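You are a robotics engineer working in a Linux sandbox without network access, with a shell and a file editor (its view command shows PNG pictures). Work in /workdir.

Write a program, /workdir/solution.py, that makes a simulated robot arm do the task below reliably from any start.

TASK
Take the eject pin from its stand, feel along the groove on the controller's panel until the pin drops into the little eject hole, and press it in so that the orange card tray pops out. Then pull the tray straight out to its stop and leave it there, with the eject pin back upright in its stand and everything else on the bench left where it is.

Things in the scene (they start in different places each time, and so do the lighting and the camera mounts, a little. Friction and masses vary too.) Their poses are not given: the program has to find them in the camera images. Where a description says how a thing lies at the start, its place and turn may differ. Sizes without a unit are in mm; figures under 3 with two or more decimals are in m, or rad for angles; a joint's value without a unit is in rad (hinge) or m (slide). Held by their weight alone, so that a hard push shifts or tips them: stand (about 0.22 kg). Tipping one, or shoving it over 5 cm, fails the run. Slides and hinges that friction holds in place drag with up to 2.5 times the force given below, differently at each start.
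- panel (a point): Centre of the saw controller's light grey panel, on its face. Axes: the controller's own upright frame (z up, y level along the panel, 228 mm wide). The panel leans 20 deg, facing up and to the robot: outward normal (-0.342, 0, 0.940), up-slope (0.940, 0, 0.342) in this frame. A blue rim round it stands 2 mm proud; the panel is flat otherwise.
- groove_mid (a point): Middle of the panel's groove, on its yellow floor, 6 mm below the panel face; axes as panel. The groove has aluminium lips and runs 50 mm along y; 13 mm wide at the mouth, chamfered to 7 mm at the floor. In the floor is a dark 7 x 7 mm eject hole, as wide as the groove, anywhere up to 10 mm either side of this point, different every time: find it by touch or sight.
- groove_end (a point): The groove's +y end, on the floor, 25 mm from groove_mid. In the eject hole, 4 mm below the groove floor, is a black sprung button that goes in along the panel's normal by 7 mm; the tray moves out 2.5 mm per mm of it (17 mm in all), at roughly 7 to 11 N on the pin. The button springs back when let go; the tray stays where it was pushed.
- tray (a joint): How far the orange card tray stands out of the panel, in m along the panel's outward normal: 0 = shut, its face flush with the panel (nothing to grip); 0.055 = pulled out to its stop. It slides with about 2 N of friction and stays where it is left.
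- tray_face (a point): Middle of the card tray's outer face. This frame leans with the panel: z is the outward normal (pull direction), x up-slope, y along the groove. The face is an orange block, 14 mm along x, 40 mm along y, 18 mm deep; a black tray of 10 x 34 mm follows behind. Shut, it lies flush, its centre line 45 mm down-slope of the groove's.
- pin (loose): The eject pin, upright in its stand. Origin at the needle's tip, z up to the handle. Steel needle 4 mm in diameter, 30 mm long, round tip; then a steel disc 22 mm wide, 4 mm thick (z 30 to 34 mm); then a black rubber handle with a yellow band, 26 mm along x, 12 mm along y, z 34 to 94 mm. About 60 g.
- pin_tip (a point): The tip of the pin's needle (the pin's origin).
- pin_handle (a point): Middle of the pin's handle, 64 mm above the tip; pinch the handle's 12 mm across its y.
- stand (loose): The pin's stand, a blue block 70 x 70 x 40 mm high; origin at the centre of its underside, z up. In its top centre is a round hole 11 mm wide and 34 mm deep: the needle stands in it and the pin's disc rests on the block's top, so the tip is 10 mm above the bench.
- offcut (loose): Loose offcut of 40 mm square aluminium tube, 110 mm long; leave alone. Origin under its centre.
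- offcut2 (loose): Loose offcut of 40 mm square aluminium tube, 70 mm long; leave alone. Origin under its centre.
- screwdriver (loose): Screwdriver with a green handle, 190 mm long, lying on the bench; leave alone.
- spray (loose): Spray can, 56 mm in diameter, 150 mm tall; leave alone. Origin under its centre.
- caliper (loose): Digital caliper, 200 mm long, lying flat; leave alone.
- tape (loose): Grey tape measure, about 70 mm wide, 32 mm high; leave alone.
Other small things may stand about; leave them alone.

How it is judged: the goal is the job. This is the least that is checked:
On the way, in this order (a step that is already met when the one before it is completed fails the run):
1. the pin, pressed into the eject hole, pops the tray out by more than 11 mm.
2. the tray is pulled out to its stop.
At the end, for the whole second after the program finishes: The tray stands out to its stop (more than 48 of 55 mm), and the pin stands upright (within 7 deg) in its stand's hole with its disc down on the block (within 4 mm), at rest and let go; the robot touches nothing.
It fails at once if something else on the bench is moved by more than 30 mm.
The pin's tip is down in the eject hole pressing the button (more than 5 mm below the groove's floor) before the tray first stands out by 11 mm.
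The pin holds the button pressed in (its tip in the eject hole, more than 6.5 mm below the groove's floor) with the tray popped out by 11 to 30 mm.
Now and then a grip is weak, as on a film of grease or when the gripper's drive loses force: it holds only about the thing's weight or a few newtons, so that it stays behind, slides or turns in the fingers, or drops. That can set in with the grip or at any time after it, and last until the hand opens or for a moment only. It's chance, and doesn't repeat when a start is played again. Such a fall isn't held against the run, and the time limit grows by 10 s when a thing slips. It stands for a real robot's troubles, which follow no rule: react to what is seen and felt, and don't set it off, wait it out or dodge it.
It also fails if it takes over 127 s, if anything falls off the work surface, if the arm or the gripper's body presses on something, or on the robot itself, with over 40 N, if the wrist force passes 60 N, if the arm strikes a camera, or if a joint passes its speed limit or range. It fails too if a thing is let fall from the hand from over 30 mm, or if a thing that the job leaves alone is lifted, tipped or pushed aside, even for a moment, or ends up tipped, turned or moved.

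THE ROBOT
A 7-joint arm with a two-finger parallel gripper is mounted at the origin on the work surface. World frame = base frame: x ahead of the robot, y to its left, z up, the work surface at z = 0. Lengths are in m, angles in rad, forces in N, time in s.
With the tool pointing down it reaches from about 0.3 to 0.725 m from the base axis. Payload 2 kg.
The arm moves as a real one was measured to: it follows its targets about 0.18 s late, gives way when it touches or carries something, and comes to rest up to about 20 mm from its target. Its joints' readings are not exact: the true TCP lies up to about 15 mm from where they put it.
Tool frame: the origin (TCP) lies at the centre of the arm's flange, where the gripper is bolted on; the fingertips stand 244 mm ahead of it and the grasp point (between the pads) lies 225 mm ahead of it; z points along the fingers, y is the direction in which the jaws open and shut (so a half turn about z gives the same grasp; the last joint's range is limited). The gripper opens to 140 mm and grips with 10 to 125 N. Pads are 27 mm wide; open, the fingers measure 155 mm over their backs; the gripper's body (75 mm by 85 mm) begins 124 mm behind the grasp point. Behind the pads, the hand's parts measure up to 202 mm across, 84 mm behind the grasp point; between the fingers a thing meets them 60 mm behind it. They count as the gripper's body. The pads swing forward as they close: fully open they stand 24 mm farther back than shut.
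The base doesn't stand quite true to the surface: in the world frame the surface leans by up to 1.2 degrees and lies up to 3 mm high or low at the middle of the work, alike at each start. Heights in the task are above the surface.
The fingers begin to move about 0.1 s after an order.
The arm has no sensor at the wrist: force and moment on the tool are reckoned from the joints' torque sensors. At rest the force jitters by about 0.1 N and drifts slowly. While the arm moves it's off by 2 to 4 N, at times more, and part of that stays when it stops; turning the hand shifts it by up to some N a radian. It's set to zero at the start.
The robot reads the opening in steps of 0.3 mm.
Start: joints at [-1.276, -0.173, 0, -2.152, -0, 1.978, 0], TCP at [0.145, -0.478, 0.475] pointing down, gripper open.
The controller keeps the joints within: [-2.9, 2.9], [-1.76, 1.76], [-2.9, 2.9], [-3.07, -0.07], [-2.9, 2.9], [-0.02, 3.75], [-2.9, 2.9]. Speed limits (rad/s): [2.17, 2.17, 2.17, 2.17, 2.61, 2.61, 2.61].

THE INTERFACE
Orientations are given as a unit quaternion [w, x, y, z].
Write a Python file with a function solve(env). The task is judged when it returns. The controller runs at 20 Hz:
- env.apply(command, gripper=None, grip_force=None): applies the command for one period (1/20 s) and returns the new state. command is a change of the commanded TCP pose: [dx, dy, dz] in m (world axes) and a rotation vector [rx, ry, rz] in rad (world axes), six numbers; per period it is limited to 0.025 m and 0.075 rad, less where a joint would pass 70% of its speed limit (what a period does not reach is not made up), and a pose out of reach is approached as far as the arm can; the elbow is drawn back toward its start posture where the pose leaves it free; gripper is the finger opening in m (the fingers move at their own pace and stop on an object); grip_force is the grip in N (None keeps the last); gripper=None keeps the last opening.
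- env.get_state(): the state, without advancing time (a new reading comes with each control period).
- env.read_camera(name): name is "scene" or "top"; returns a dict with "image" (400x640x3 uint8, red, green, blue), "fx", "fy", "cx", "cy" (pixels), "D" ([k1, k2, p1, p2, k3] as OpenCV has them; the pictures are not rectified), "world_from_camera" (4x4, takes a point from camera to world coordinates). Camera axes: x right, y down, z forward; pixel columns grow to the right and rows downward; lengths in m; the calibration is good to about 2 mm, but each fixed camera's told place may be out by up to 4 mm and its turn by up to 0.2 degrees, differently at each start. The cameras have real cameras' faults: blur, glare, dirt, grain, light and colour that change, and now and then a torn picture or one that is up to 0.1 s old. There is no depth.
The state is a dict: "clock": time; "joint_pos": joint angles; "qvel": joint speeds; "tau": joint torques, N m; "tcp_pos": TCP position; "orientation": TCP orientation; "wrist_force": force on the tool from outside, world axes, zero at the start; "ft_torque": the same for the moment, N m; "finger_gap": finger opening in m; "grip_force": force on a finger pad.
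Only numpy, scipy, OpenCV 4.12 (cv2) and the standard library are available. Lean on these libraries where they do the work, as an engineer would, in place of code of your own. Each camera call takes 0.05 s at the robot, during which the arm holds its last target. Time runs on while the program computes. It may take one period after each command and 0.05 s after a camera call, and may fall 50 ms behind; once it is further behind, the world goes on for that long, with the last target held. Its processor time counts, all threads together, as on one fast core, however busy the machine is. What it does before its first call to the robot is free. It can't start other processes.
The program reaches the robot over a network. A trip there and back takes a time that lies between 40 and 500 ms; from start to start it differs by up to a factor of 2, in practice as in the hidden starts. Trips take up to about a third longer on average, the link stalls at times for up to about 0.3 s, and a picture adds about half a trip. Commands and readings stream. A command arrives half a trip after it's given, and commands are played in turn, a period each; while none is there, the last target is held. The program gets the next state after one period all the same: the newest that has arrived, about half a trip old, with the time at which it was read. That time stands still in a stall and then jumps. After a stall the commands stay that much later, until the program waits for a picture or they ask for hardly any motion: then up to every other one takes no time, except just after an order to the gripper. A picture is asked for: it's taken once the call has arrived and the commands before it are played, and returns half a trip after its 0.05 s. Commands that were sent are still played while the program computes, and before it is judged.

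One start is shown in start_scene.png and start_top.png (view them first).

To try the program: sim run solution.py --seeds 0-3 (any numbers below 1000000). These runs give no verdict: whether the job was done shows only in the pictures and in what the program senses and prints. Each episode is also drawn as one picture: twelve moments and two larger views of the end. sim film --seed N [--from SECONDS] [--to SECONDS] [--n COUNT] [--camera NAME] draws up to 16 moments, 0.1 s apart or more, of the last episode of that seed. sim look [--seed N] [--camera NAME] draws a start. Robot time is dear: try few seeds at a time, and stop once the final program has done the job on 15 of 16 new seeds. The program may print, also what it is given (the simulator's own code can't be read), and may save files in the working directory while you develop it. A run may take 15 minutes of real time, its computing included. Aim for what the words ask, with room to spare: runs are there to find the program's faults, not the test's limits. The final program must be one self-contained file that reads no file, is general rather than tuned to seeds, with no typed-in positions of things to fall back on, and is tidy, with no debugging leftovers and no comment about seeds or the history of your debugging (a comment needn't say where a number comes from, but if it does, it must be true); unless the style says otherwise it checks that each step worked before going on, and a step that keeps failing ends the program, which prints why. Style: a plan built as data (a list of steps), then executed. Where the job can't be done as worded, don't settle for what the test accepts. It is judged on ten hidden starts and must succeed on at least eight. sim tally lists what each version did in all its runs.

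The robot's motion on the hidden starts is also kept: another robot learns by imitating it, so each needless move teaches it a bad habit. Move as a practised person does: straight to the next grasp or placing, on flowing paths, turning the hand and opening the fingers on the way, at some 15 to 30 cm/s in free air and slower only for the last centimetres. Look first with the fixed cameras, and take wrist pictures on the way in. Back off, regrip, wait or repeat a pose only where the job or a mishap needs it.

View /workdir/start_scene.png

View /workdir/start_top.png

```bash
cd /workdir; ls -la; sim --help; sim run --help; sim look --help; sim film --help; nproc; python3 -V
```

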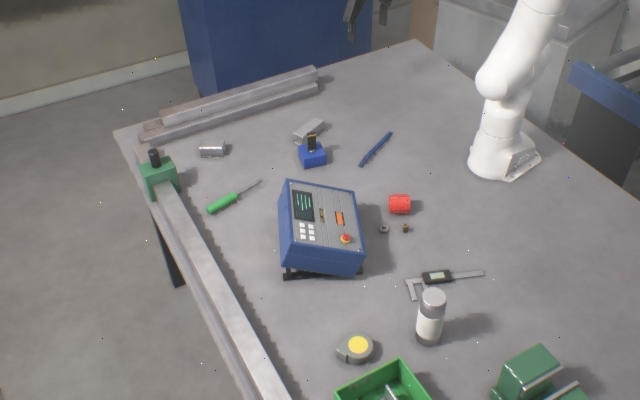

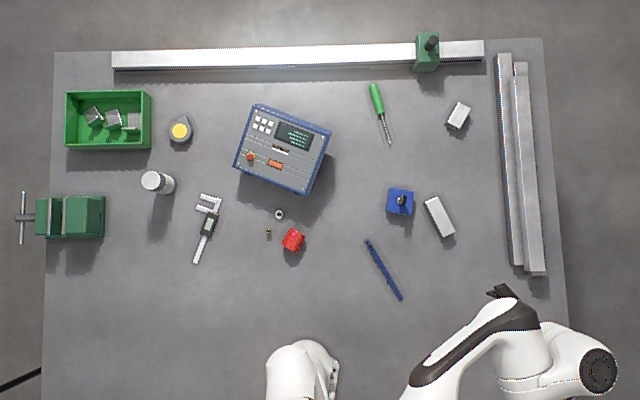

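```text
total 560
drwxr-xr-x  3 agent agent   4096 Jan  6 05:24 .
drwxr-xr-x 23 root  root    4096 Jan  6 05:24 ..
drwxr-xr-x  2 agent agent   4096 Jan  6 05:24 pics
-rw-r--r--  1 agent agent 234708 Jan  1  1970 start_scene.png
-rw-r--r--  1 agent agent 322935 Jan  1  1970 start_top.png
usage: sim [-h] {run,look,film,tally} ...

positional arguments:
  {run,look,film,tally}

options:
  -h, --help            show this help message and exit
usage: sim run [-h] [--seeds SEEDS] [--film] program

positional arguments:
  program

options:
  -h, --help     show this help message and exit
  --seeds SEEDS
  --film
usage: sim look [-h] [--seed SEED] [--camera CAMERA]

options:
  -h, --help       show this help message and exit
  --seed SEED
  --camera CAMERA
usage: sim film [-h] [--seed SEED] [--from START] [--to STOP] [--n N]
                [--camera CAMERA]

options:
  -h, --help       show this help message and exit
  --seed SEED
  --from START
  --to STOP
  --n N
  --camera CAMERA
4
Python 3.13.15
```

```bash
cd /workdir; mkdir -p data; cat > grab.py <<'E'
import numpy as np, pickle, time, os
def solve(env):
    s=env.get_state(); print(s)
    out={'s':s,'scene':[],'top':[]}
    for i in range(4):
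        for c in ('scene','top'):
            r=env.read_camera(c); out[c].append(r); print(env.get_state()['clock'])
    for c in ('scene','top'): print({k:v for k,v in out[c][0].items() if k!='image'})
    n=len(os.listdir('/workdir/data'))
    pickle.dump(out,open('/workdir/data/g%d_%d.pkl'%(n,os.getpid()),'wb'))
E
time sim run grab.py --seeds 0; ls data pics; sim look --seed 1; sim look --seed 1 --camera top; sim tally
```

```text
seed 0: ran (7.42 s)
  peaks (forces smoothed over 0.04 s; joint_speed as a share of its limit): {'wrist_N': 0.05, 'joint_speed': 0.0}
  printed:
    {'clock': 0.0, 'joint_pos': array([-1.27600150e+00, -1.73760861e-01,  2.91180680e-06, -2.15549091e+00,
           -8.57181380e-08,  1.97836463e+00,  2.78025021e-06]), 'qvel': array([-0.00294893, -0.00115436, -0.00250679, -0.00011277,  0.00106458,
            0.00415295,  0.00045939]), 'tau': array([-9.08901414e-02, -2.56302979e+01, -3.01848203e-01,  2.44408440e+01,
            6.54987349e-01,  2.72428156e+00,  1.83501253e-02]), 'tcp_pos': array([ 0.14505583, -0.4777146 ,  0.4734802 ]), 'orientation': array([-0.00100197,  0.80328699, -0.59558977, -0.00135188]), 'wrist_force': array([0., 0., 0.]), 'ft_torque': array([-0.00159525, -0.00103186, -0.0023995 ]), 'grip_force': 0.0, 'finger_gap': 0.14005800000000002}
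    0.5167
    1.2667
    2.1
    2.7917
    3.6083
    4.325
    5.0833
    5.8583
    {'fx': 601.4, 'fy': 601.4, 'cx': 327.4, 'cy': 202.9, 'D': array([0.0317, 0.    , 0.    , 0.    , 0.    ]), 'world_from_camera': array([[-0.88891833,  0.31244023, -0.33497061,  1.06628581],
           [ 0.45798088,  0.62028036, -0.63679337,  0.99145221],
           [ 0.00881583, -0.71946743, -0.69447023,  1.19530694],
           [ 0.        ,  0.        ,  0.        ,  1.        ]])}
    {'fx': 487.3, 'fy': 487.3, 'cx': 311.8, 'cy': 169.8, 'D': array([ 0.16, -0.22,  0.  ,  0.  ,  0.  ]), 'world_from_camera': array([[-0.00589592, -0.98874269,  0.14950964,  0.34633253],
           [-0.99996856,  0.00662248,  0.00436224, -0.04514104],
           [-0.00530325, -0.14947922, -0.98875064,  1.43765714],
           [ 0.        ,  0.        ,  0.        ,  1.        ]])}
1 run
data:
g0_881.pkl

pics:
picture: /workdir/pics/look_1.png
picture: /workdir/pics/look_2.png
version 1, grab.py: 1 runs, on seeds 0; peak wrist force 0 N, highest fall 0 mm, largest shift of a thing to be left alone 1 mm
The program as it stands hasn't run.

real	0m8.499s
user	0m0.019s
sys	0m0.004s
```

```bash
cd /workdir; cat > z.py <<'E'
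import pickle,cv2,numpy as np,glob
d=pickle.load(open(glob.glob('data/g0*')[0],'rb'))
def crop(im,x0,y0,w,h,k): return cv2.resize(im[y0:y0+h,x0:x0+w,::-1],None,fx=k,fy=k,interpolation=cv2.INTER_CUBIC)
cv2.imwrite('a.png',np.vstack([d['scene'][0]['image'],d['top'][0]['image']])[:,:,::-1])
cv2.imwrite('b.png',crop(d['top'][0]['image'],220,90,220,140,6))
cv2.imwrite('c.png',crop(d['scene'][0]['image'],250,110,160,180,6))
E
python3 z.py
```

View /workdir/a.png

View /workdir/b.png

View /workdir/c.png

View /workdir/pics/look_1.png

View /workdir/pics/look_2.png

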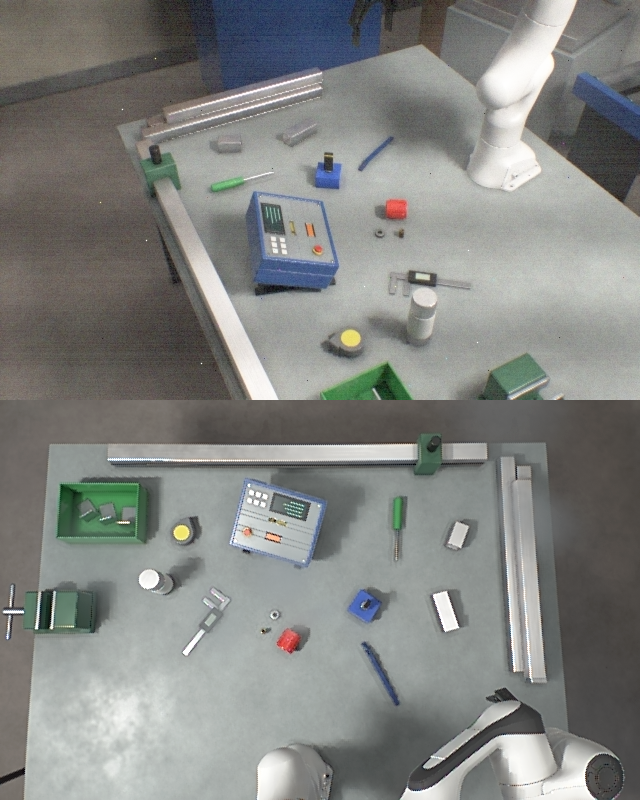

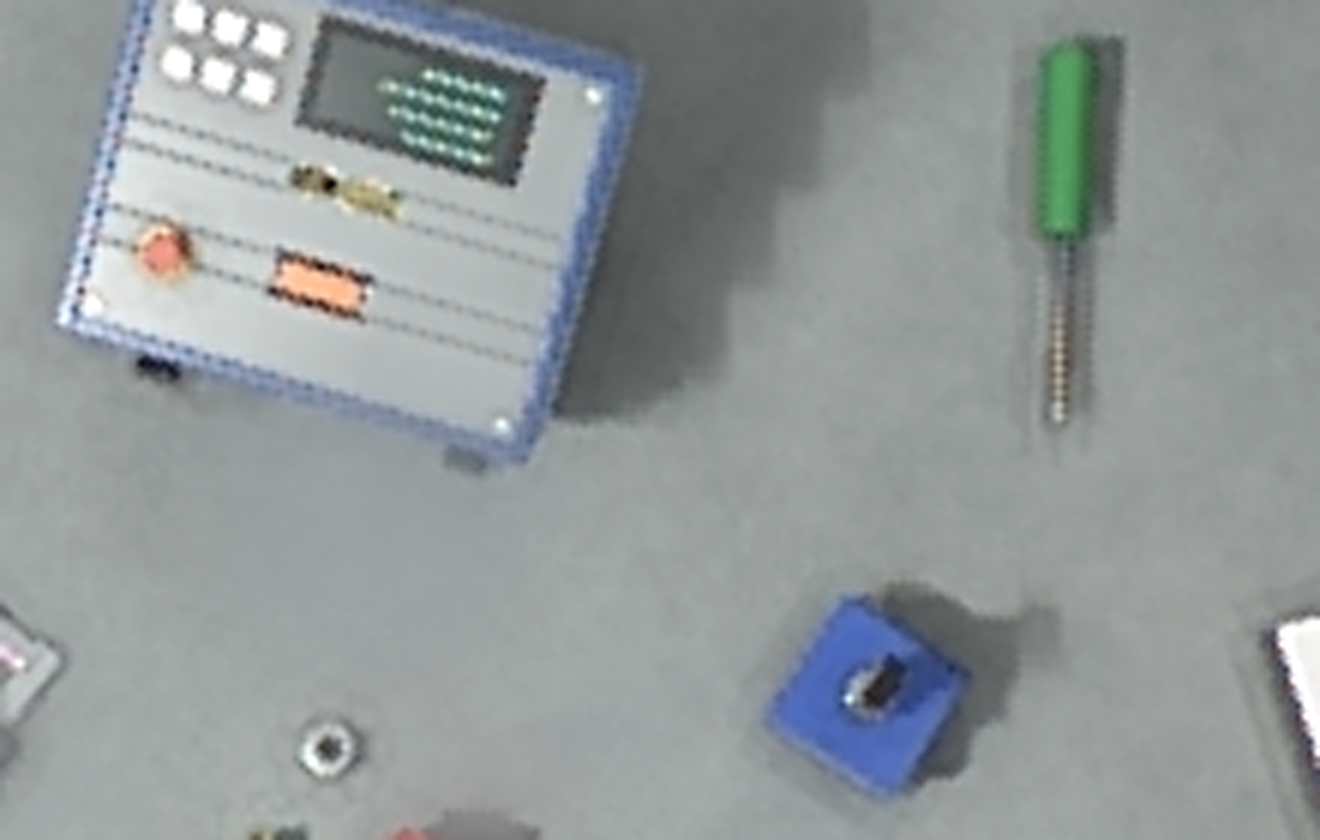

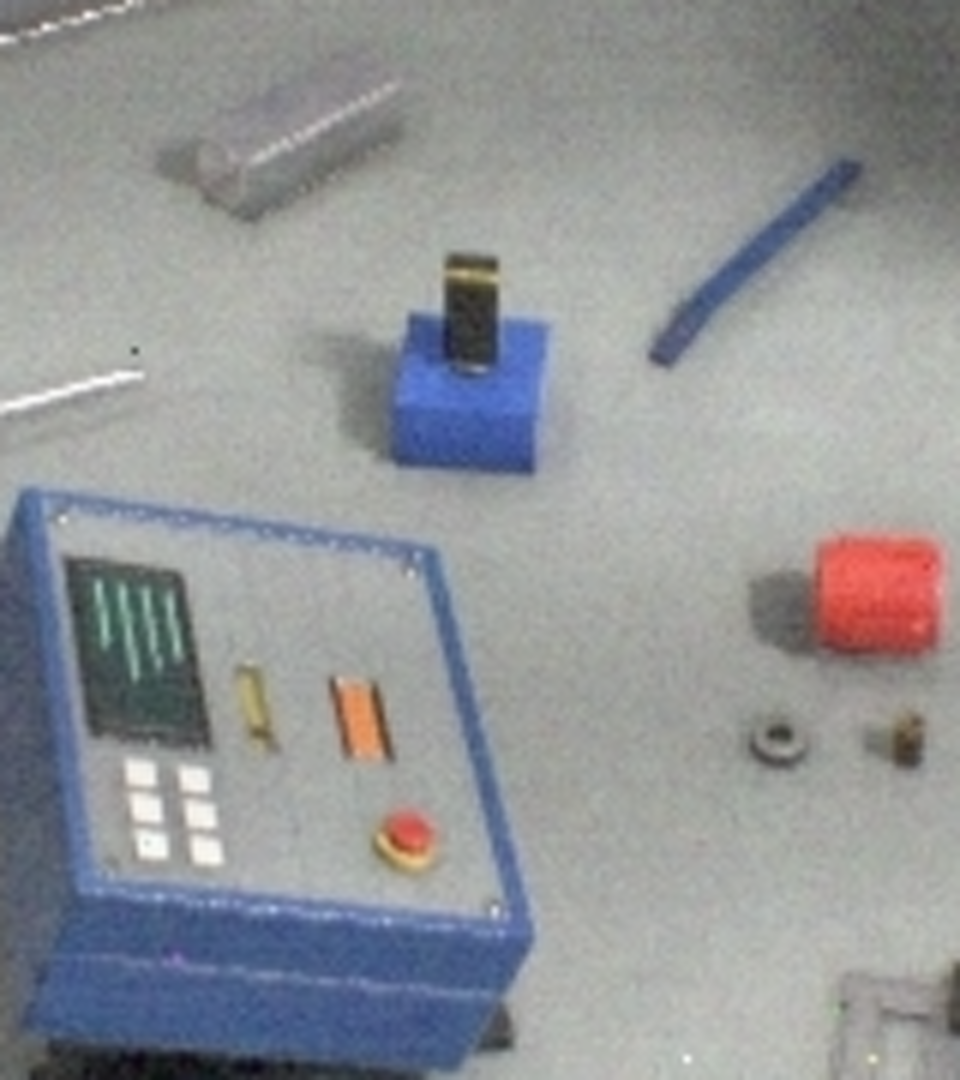

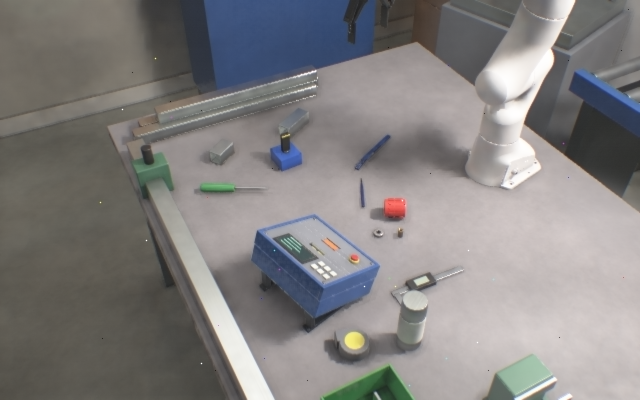

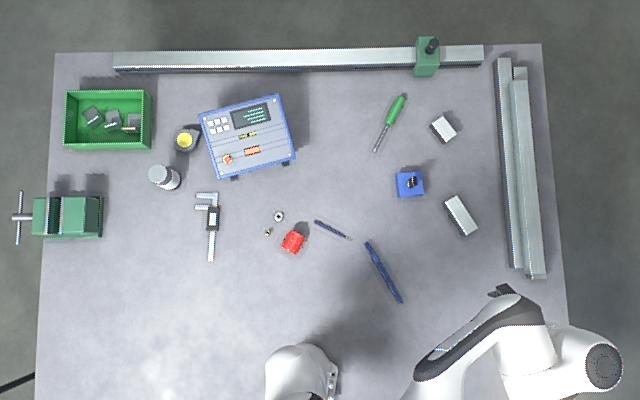

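```bash
cd /workdir; cat > exp1.py <<'E'
import numpy as np, pickle, time, os
from scipy.spatial.transform import Rotation as Ro
def Rq(q): return Ro.from_quat([q[1],q[2],q[3],q[0]])
def down(yaw,tilt=0): return Ro.from_euler('z',yaw)*Ro.from_euler('y',-tilt)*Ro.from_euler('x',np.pi)
def solve(env):
    s=env.get_state(); log=[]; pics=[]
    c={'p':s['tcp_pos'].copy(),'R':Rq(s['orientation'])}
    def step(p,R,g=None):
        s=env.apply(np.r_[p-c['p'],(R*c['R'].inv()).as_rotvec()],gripper=g); c['p']=p;c['R']=R
        log.append((p,R.as_quat(),s))
    def move(tip,R,T,g=None,hold=20):
        R0=c['R']; t0=c['p']+R0.apply([0,0,.244]); rv=(R*R0.inv()).as_rotvec(); n=int(T*20)
        for i in range(1,n+1+hold):
            u=min(1,i/n); u=u**3*(10-15*u+6*u*u); Ri=Ro.from_rotvec(rv*u)*R0
            step(t0+(np.array(tip)-t0)*u-Ri.apply([0,0,.244]),Ri,g if i==1 else None)
    def snap():
        d={k:env.read_camera(k) for k in('scene','top')}; d['s']=env.get_state(); d['i']=len(log); pics.append(d)
    snap()
    move([.5,-.27,.16],down(-.3),2.2,.05); snap()
    move([.5,-.27,.16],down(-1.57),1.6,.05); snap()
    move([.5,-.27,.16],down(-1.57),.1,.012); snap()
    # slow sweeps
    for d in ([.03,0,0],[0,.03,0],[0,0,.03]):
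        t=np.array([.5,-.27,.16])
        move(t+d,down(-1.57),2,hold=12); move(t,down(-1.57),2,hold=12)
    move([.6,0.05,.26],down(0,.35),2.5,.012); snap()
    move([.6,0.05,.26],down(-1.2,0),2,.06); snap()
    move([.45,-0.3,.2],down(-.5,.6),2.5,.14); snap()
    n=len(os.listdir('/workdir/data'))
    pickle.dump((log,pics),open('/workdir/data/e1_%d.pkl'%(n),'wb'))
E
sim run exp1.py --seeds 1; sed -i 's/range(4)/range(2)/; s/print(.*)$/pass/' grab.py; sim run grab.py --seeds 2-9 | grep seed; ls data
```

```text
seed 1: ran (40.87 s)
  peaks (forces smoothed over 0.04 s; joint_speed as a share of its limit): {'wrist_N': 0.92, 'joint_speed': 0.55}
seed 1 drawn, picture: /workdir/pics/film_2_1.png
1 run
seed 2: ran (3.92 s)
seed 3: ran (4.15 s)
seed 4: ran (3.3 s)
seed 5: ran (3.15 s)
seed 6: ran (4.43 s)
seed 7: ran (3.25 s)
seed 8: ran (4.11 s)
seed 9: ran (3.48 s)
e1_1.pkl
g0_881.pkl
g2_2643.pkl
g3_2644.pkl
g4_2639.pkl
g5_2640.pkl
g6_3448.pkl
g7_3451.pkl
g8_3457.pkl
g9_3454.pkl
```

```bash
cd /workdir; python3 -c "import matplotlib; print(matplotlib.__version__)"; cat > util.py <<'E'
import pickle,cv2,numpy as np,glob
from scipy.spatial.transform import Rotation as Ro
def Rq(q): return Ro.from_quat([q[1],q[2],q[3],q[0]])
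def proj(c,P):
    T=np.linalg.inv(c['world_from_camera']); X=np.asarray(P)@T[:3,:3].T+T[:3,3]
    x=X[...,:2]/X[...,2:]; r=(x**2).sum(-1,keepdims=True); D=c['D']
    x=x*(1+D[0]*r+D[1]*r*r+D[4]*r**3)
    return x*[c['fx'],c['fy']]+[c['cx'],c['cy']]
def crop(c,P,w,k,pts=(),h=None):
    h=h or w
    u=np.round(proj(c,P)).astype(int)-[w//2,h//2]
    im=cv2.copyMakeBorder(c['image'][:,:,::-1],200,200,200,200,0)[u[1]+200:u[1]+200+h,u[0]+200:u[0]+200+w]
    im=cv2.resize(im,None,fx=k,fy=k,interpolation=cv2.INTER_CUBIC)
    for p in pts:
        v=(proj(c,p)-u+.5)*k-.5; cv2.circle(im,tuple(np.round(v).astype(int).tolist()),2,(0,0,255),-1)
    return im
def plot(t,series,fn,W=1500,H=220):
    out=[]
    cols=[(0,0,220),(0,150,0),(220,0,0),(0,0,0),(200,0,200),(0,180,200),(150,150,0)]
    for name,Y in series:
        Y=np.asarray(Y,float).reshape(len(t),-1); im=np.full((H,W,3),255,np.uint8)
        lo,hi=np.nanmin(Y),np.nanmax(Y); hi+=1e-9
        X=lambda x:(60+(x-t[0])/(t[-1]-t[0])*(W-70)); Yy=lambda y:H-15-(y-lo)/(hi-lo)*(H-30)
        st=max(1,int((t[-1]-t[0])/25))
        for x in range(int(t[0])+1,int(t[-1])+1,st): cv2.line(im,(int(X(x)),0),(int(X(x)),H),(225,)*3); cv2.putText(im,str(x),(int(X(x)),H-2),0,.35,(0,0,0))
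        for y in np.linspace(lo,hi,7): cv2.line(im,(60,int(Yy(y))),(W,int(Yy(y))),(225,)*3); cv2.putText(im,'%.1f'%y,(2,int(Yy(y))+4),0,.4,(0,0,0))
        for j in range(Y.shape[1]): cv2.polylines(im,[np.c_[X(np.array(t)),Yy(Y[:,j])].astype(np.int32)],False,cols[j%7],1,cv2.LINE_AA)
        cv2.putText(im,name,(70,14),0,.5,(0,0,0)); out.append(im)
    cv2.imwrite(fn,np.vstack(out))
E
cat > z.py <<'E'
from util import *
log,pics=pickle.load(open('data/e1_1.pkl','rb'))
t=np.array([l[2]['clock'] for l in log]); 
tc=np.array([l[0]+Ro.from_quat(l[1]).apply([0,0,.244]) for l in log])
tm=np.array([l[2]['tcp_pos']+Rq(l[2]['orientation']).apply([0,0,.244]) for l in log])
er=np.array([(Rq(l[2]['orientation'])*Ro.from_quat(l[1]).inv()).as_rotvec() for l in log])
i=np.arange(len(t))*.05
plot(i,[('tip err',np.clip(tm-tc,-.03,.03)*1e3),('tcp err',np.clip([l[2]['tcp_pos']-l[0] for l in log],-.03,.03)*1e3),('rot err deg',np.clip(er*57.3,-4,4)),('F',[l[2]['wrist_force'] for l in log]),('M',[l[2]['ft_torque'] for l in log]),('gap',[l[2]['finger_gap']*1e3 for l in log])],'a.png')
print(t[:40]); print([(p['i'],p['s']['clock']) for p in pics])
rows=[]
for cam in('scene','top'):
    r=[]
    for p in pics:
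        s=p['s'];R=Rq(s['orientation']);tip=s['tcp_pos']+R.apply([0,0,.244]);g=s['finger_gap']/2
        r.append(crop(p[cam],tip-R.apply([0,0,.05]),100,4,[tip+R.apply([a,b*g,0]) for a in(-.0135,.0135) for b in(-1,1)]))
    r.append(r[0]*0); rows+= [np.hstack(r[:4]),np.hstack(r[4:])]
cv2.imwrite('b.png',np.vstack(rows))
E
python3 z.py
```

View /workdir/a.png

View /workdir/b.png

View /workdir/pics/film_2_1.png

```text
[0.9083 0.9333 0.9417 0.9917 1.1083 1.15   1.2083 1.2583 1.275  1.3167
 1.4167 1.4583 1.4667 1.5417 1.5917 1.6583 1.7083 1.75   1.8083 1.8583
 1.8917 1.9417 2.     2.05   2.075  2.125  2.2083 2.2583 2.3    2.3417
 2.3917 2.4333 2.5083 2.5583 2.6083 2.6667 2.7167 2.7333 2.7667 2.8167]
[(0, 0.8333), (64, 5.0417), (116, 8.6417), (138, 10.7167), (520, 30.9333), (580, 34.9667), (650, 39.4167)]
Traceback (most recent call last):
  File "<string>", line 1, in <module>
    import matplotlib; print(matplotlib.__version__)
    ^^^^^^^^^^^^^^^^^
ModuleNotFoundError: No module named 'matplotlib'
```

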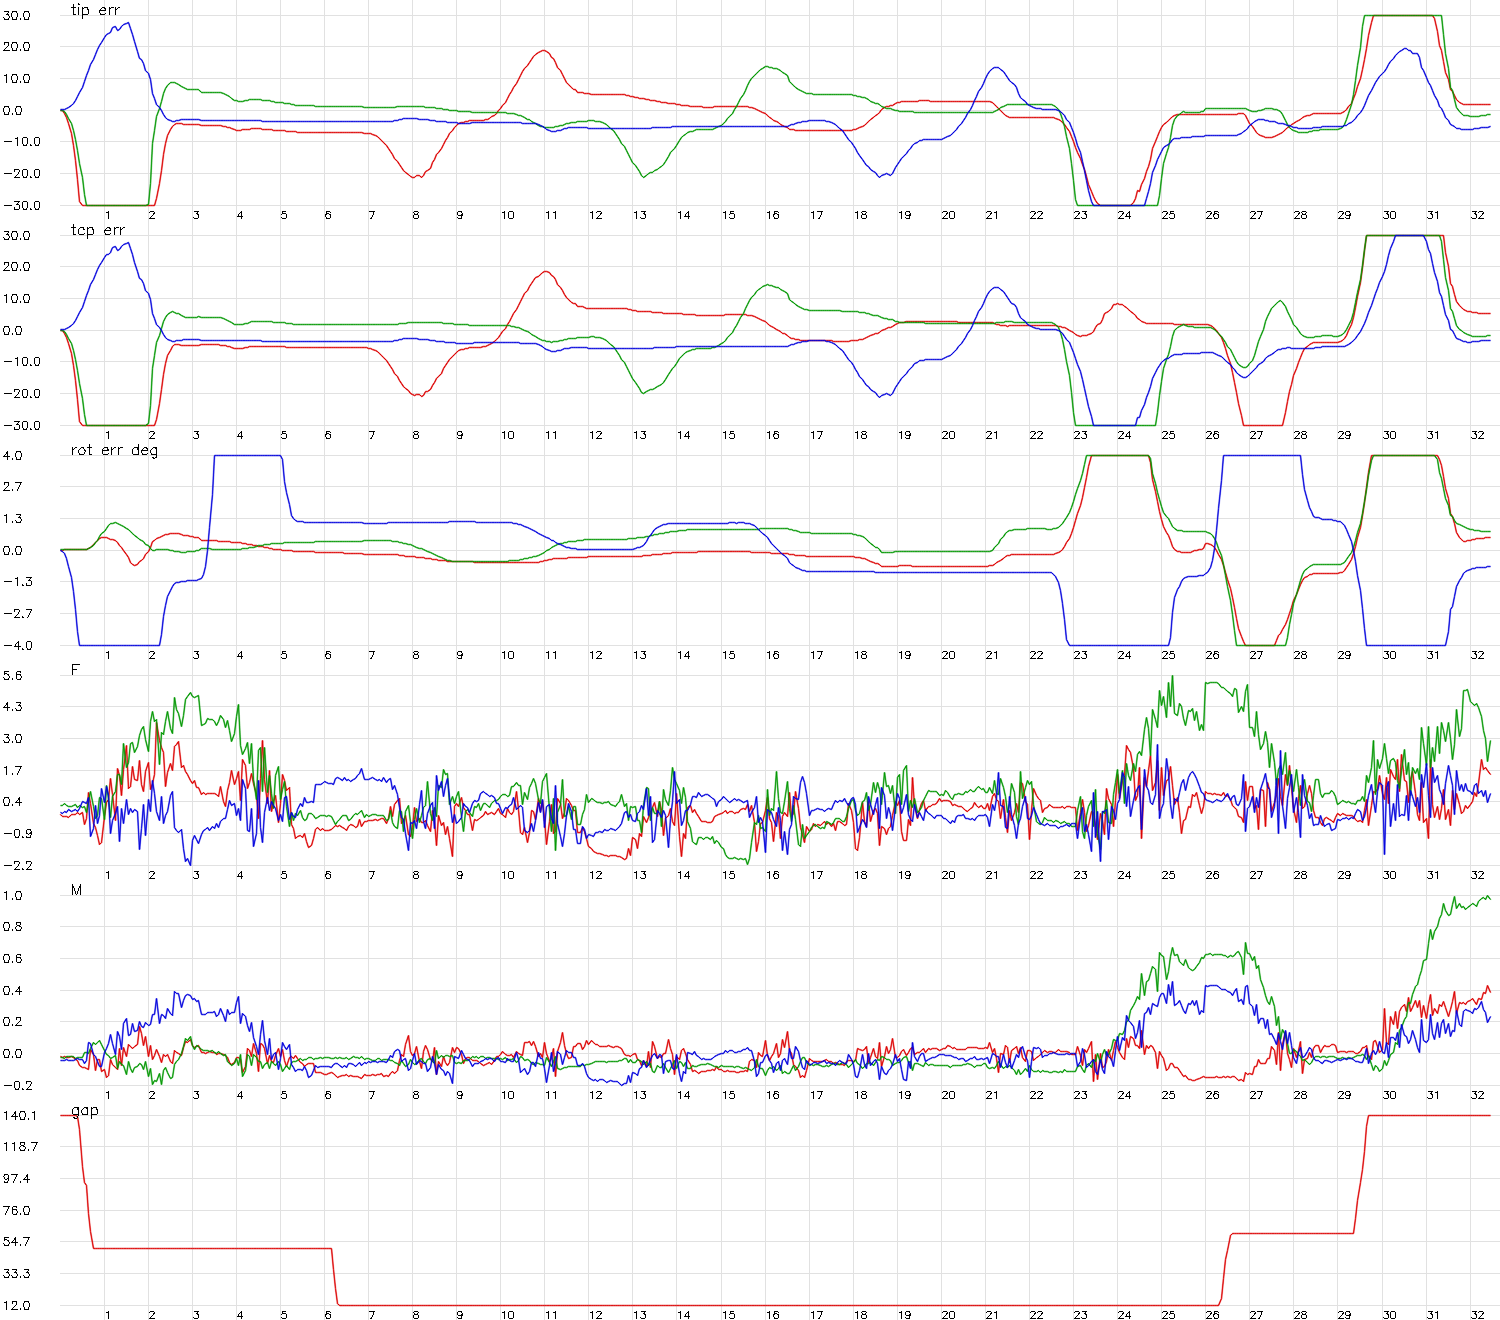

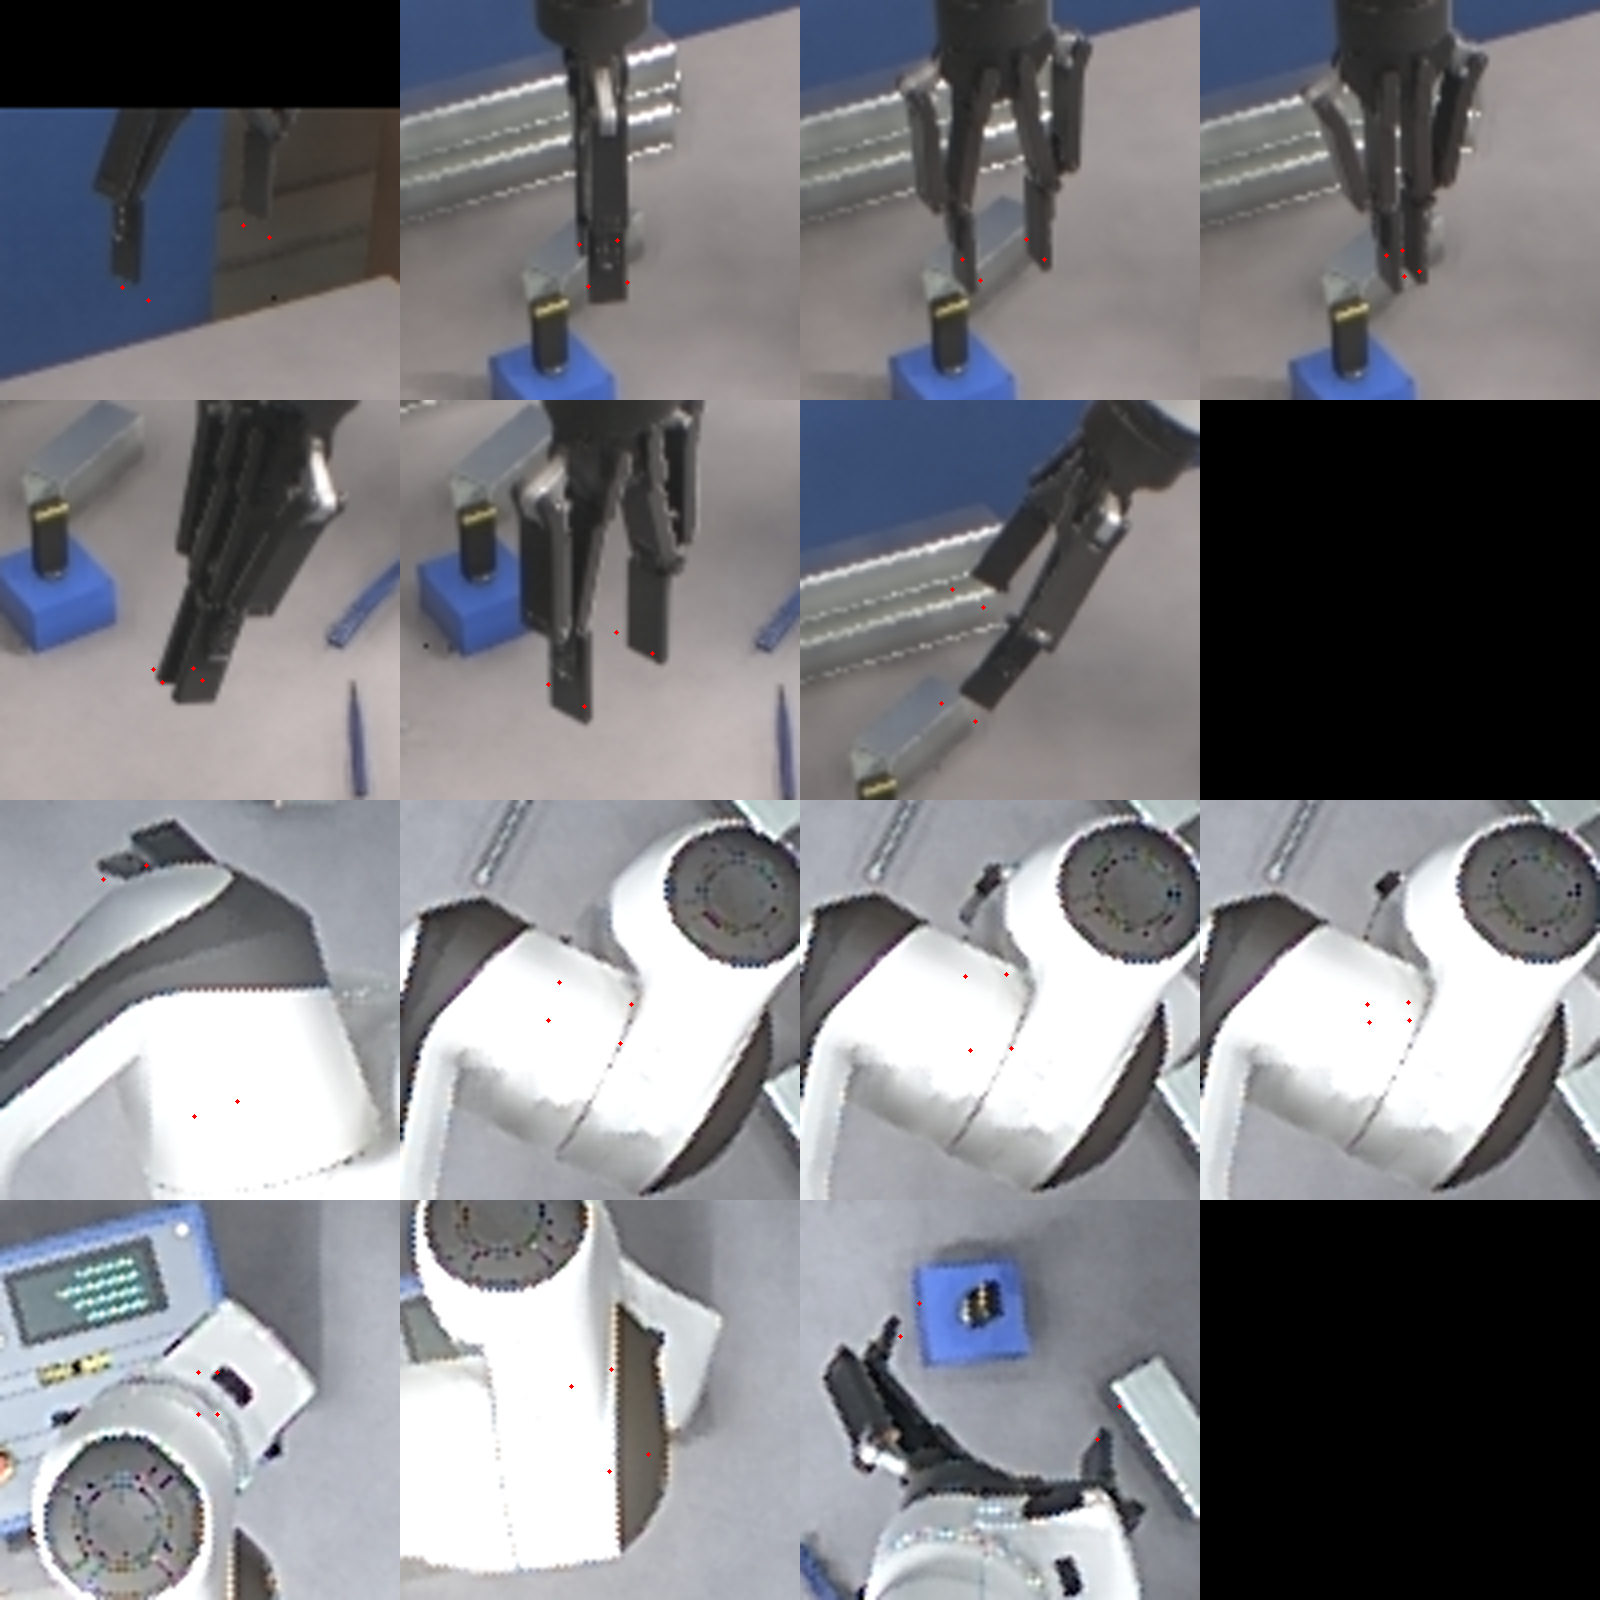

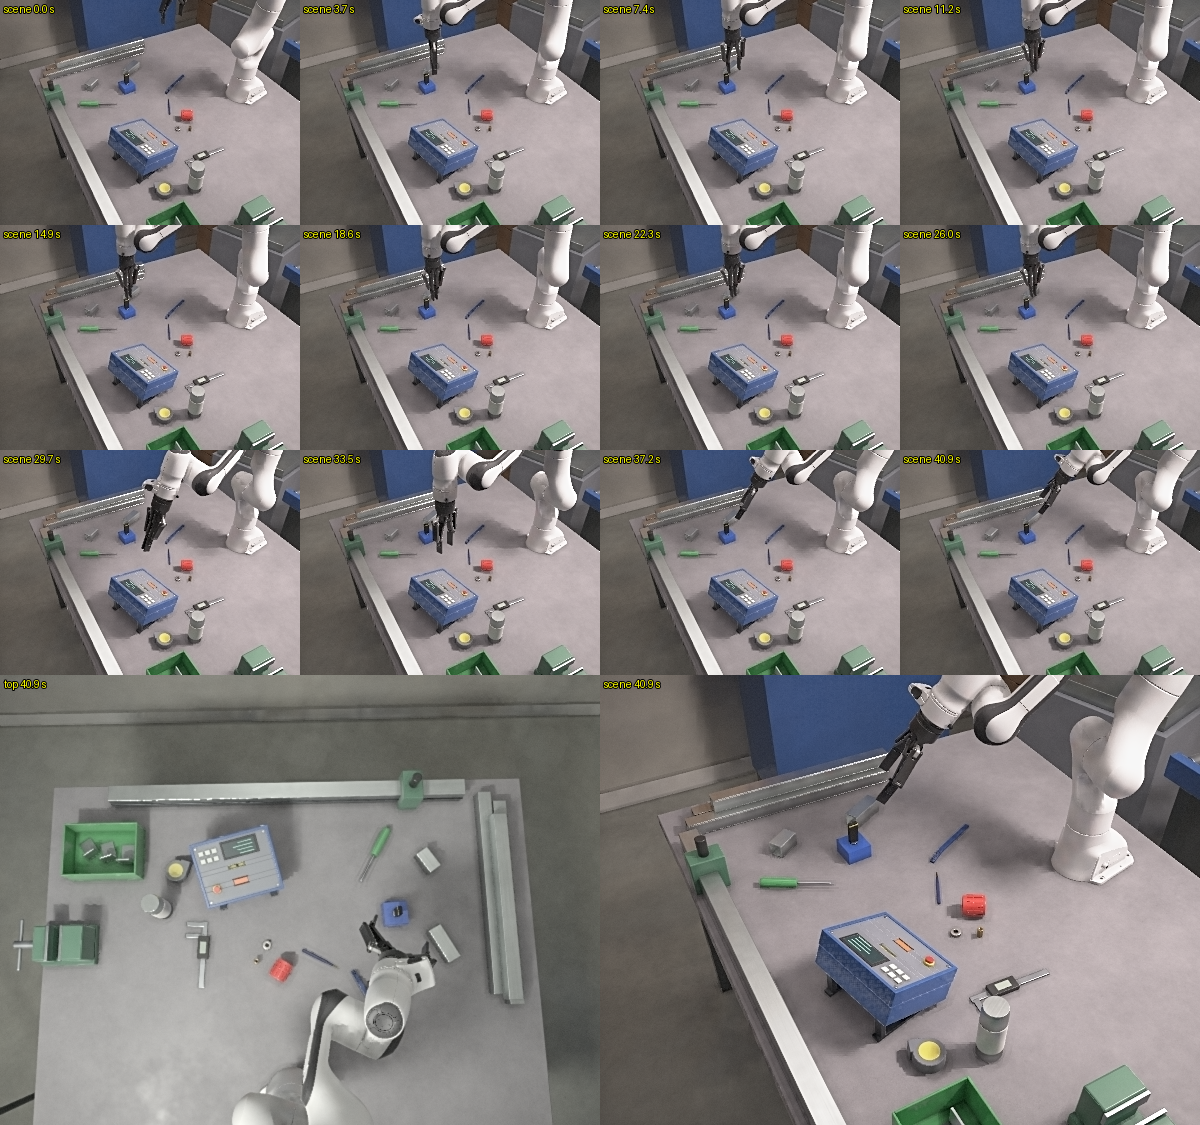

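```bash
cd /workdir; cat >> util.py <<'E'
def starts():
    L=[]
    for f in sorted(glob.glob('data/g*.pkl')):
        d=pickle.load(open(f,'rb')); L.append((f,d['scene'],d['top']))
    p=pickle.load(open('data/e1_1.pkl','rb'))[1][0]; L.append(('e1',[p['scene']],[p['top']]))
    return L
E
cat > z.py <<'E'
from util import *
L=starts()
for cam,fn in((1,'a.png'),(2,'b.png')):
    ims=[crop(l[cam][0],[.58,-.05,.08],250,2,h=220) for l in L]; ims+=[ims[0]*0]*2
    cv2.imwrite(fn,np.vstack([np.hstack(ims[i:i+4]) for i in(0,4,8)]))
for l in L: print(l[0],l[1][0]['world_from_camera'][:3,3],l[2][0]['world_from_camera'][:3,3],l[1][0]['fx'],l[2][0]['D'])
E
python3 z.py
```

View /workdir/a.png

View /workdir/b.png

```text
data/g0_881.pkl [1.06628581 0.99145221 1.19530694] [ 0.34633253 -0.04514104  1.43765714] 601.4 [ 0.16 -0.22  0.    0.    0.  ]
data/g2_2643.pkl [1.07167666 0.97807239 1.18192831] [ 0.34020056 -0.0229218   1.45179559] 601.4 [ 0.16 -0.22  0.    0.    0.  ]
data/g3_2644.pkl [1.08260651 1.00588226 1.18223031] [ 0.33191862 -0.04831604  1.46453221] 601.4 [ 0.16 -0.22  0.    0.    0.  ]
data/g4_2639.pkl [1.08624747 0.99607949 1.18311015] [ 0.3409499  -0.0175845   1.46355903] 601.4 [ 0.16 -0.22  0.    0.    0.  ]
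data/g5_2640.pkl [1.08481944 0.98017987 1.18413238] [ 0.35421104 -0.03451585  1.46479146] 601.4 [ 0.16 -0.22  0.    0.    0.  ]
data/g6_3448.pkl [1.06748489 0.98401748 1.18808359] [ 0.36825064 -0.0494249   1.45262498] 601.4 [ 0.16 -0.22  0.    0.    0.  ]
data/g7_3451.pkl [1.06110852 0.97287308 1.1573988 ] [ 0.32859291 -0.04373467  1.44379445] 601.4 [ 0.16 -0.22  0.    0.    0.  ]
data/g8_3457.pkl [1.07508178 0.99757042 1.16902218] [ 0.3393345  -0.03665918  1.4640609 ] 601.4 [ 0.16 -0.22  0.    0.    0.  ]
data/g9_3454.pkl [1.09848036 0.98972721 1.15730598] [ 0.36224145 -0.02536588  1.45465234] 601.4 [ 0.16 -0.22  0.    0.    0.  ]
e1 [1.06825119 0.96969882 1.15870332] [ 0.33127699 -0.03547525  1.46035444] 601.4 [ 0.16 -0.22  0.    0.    0.  ]
```

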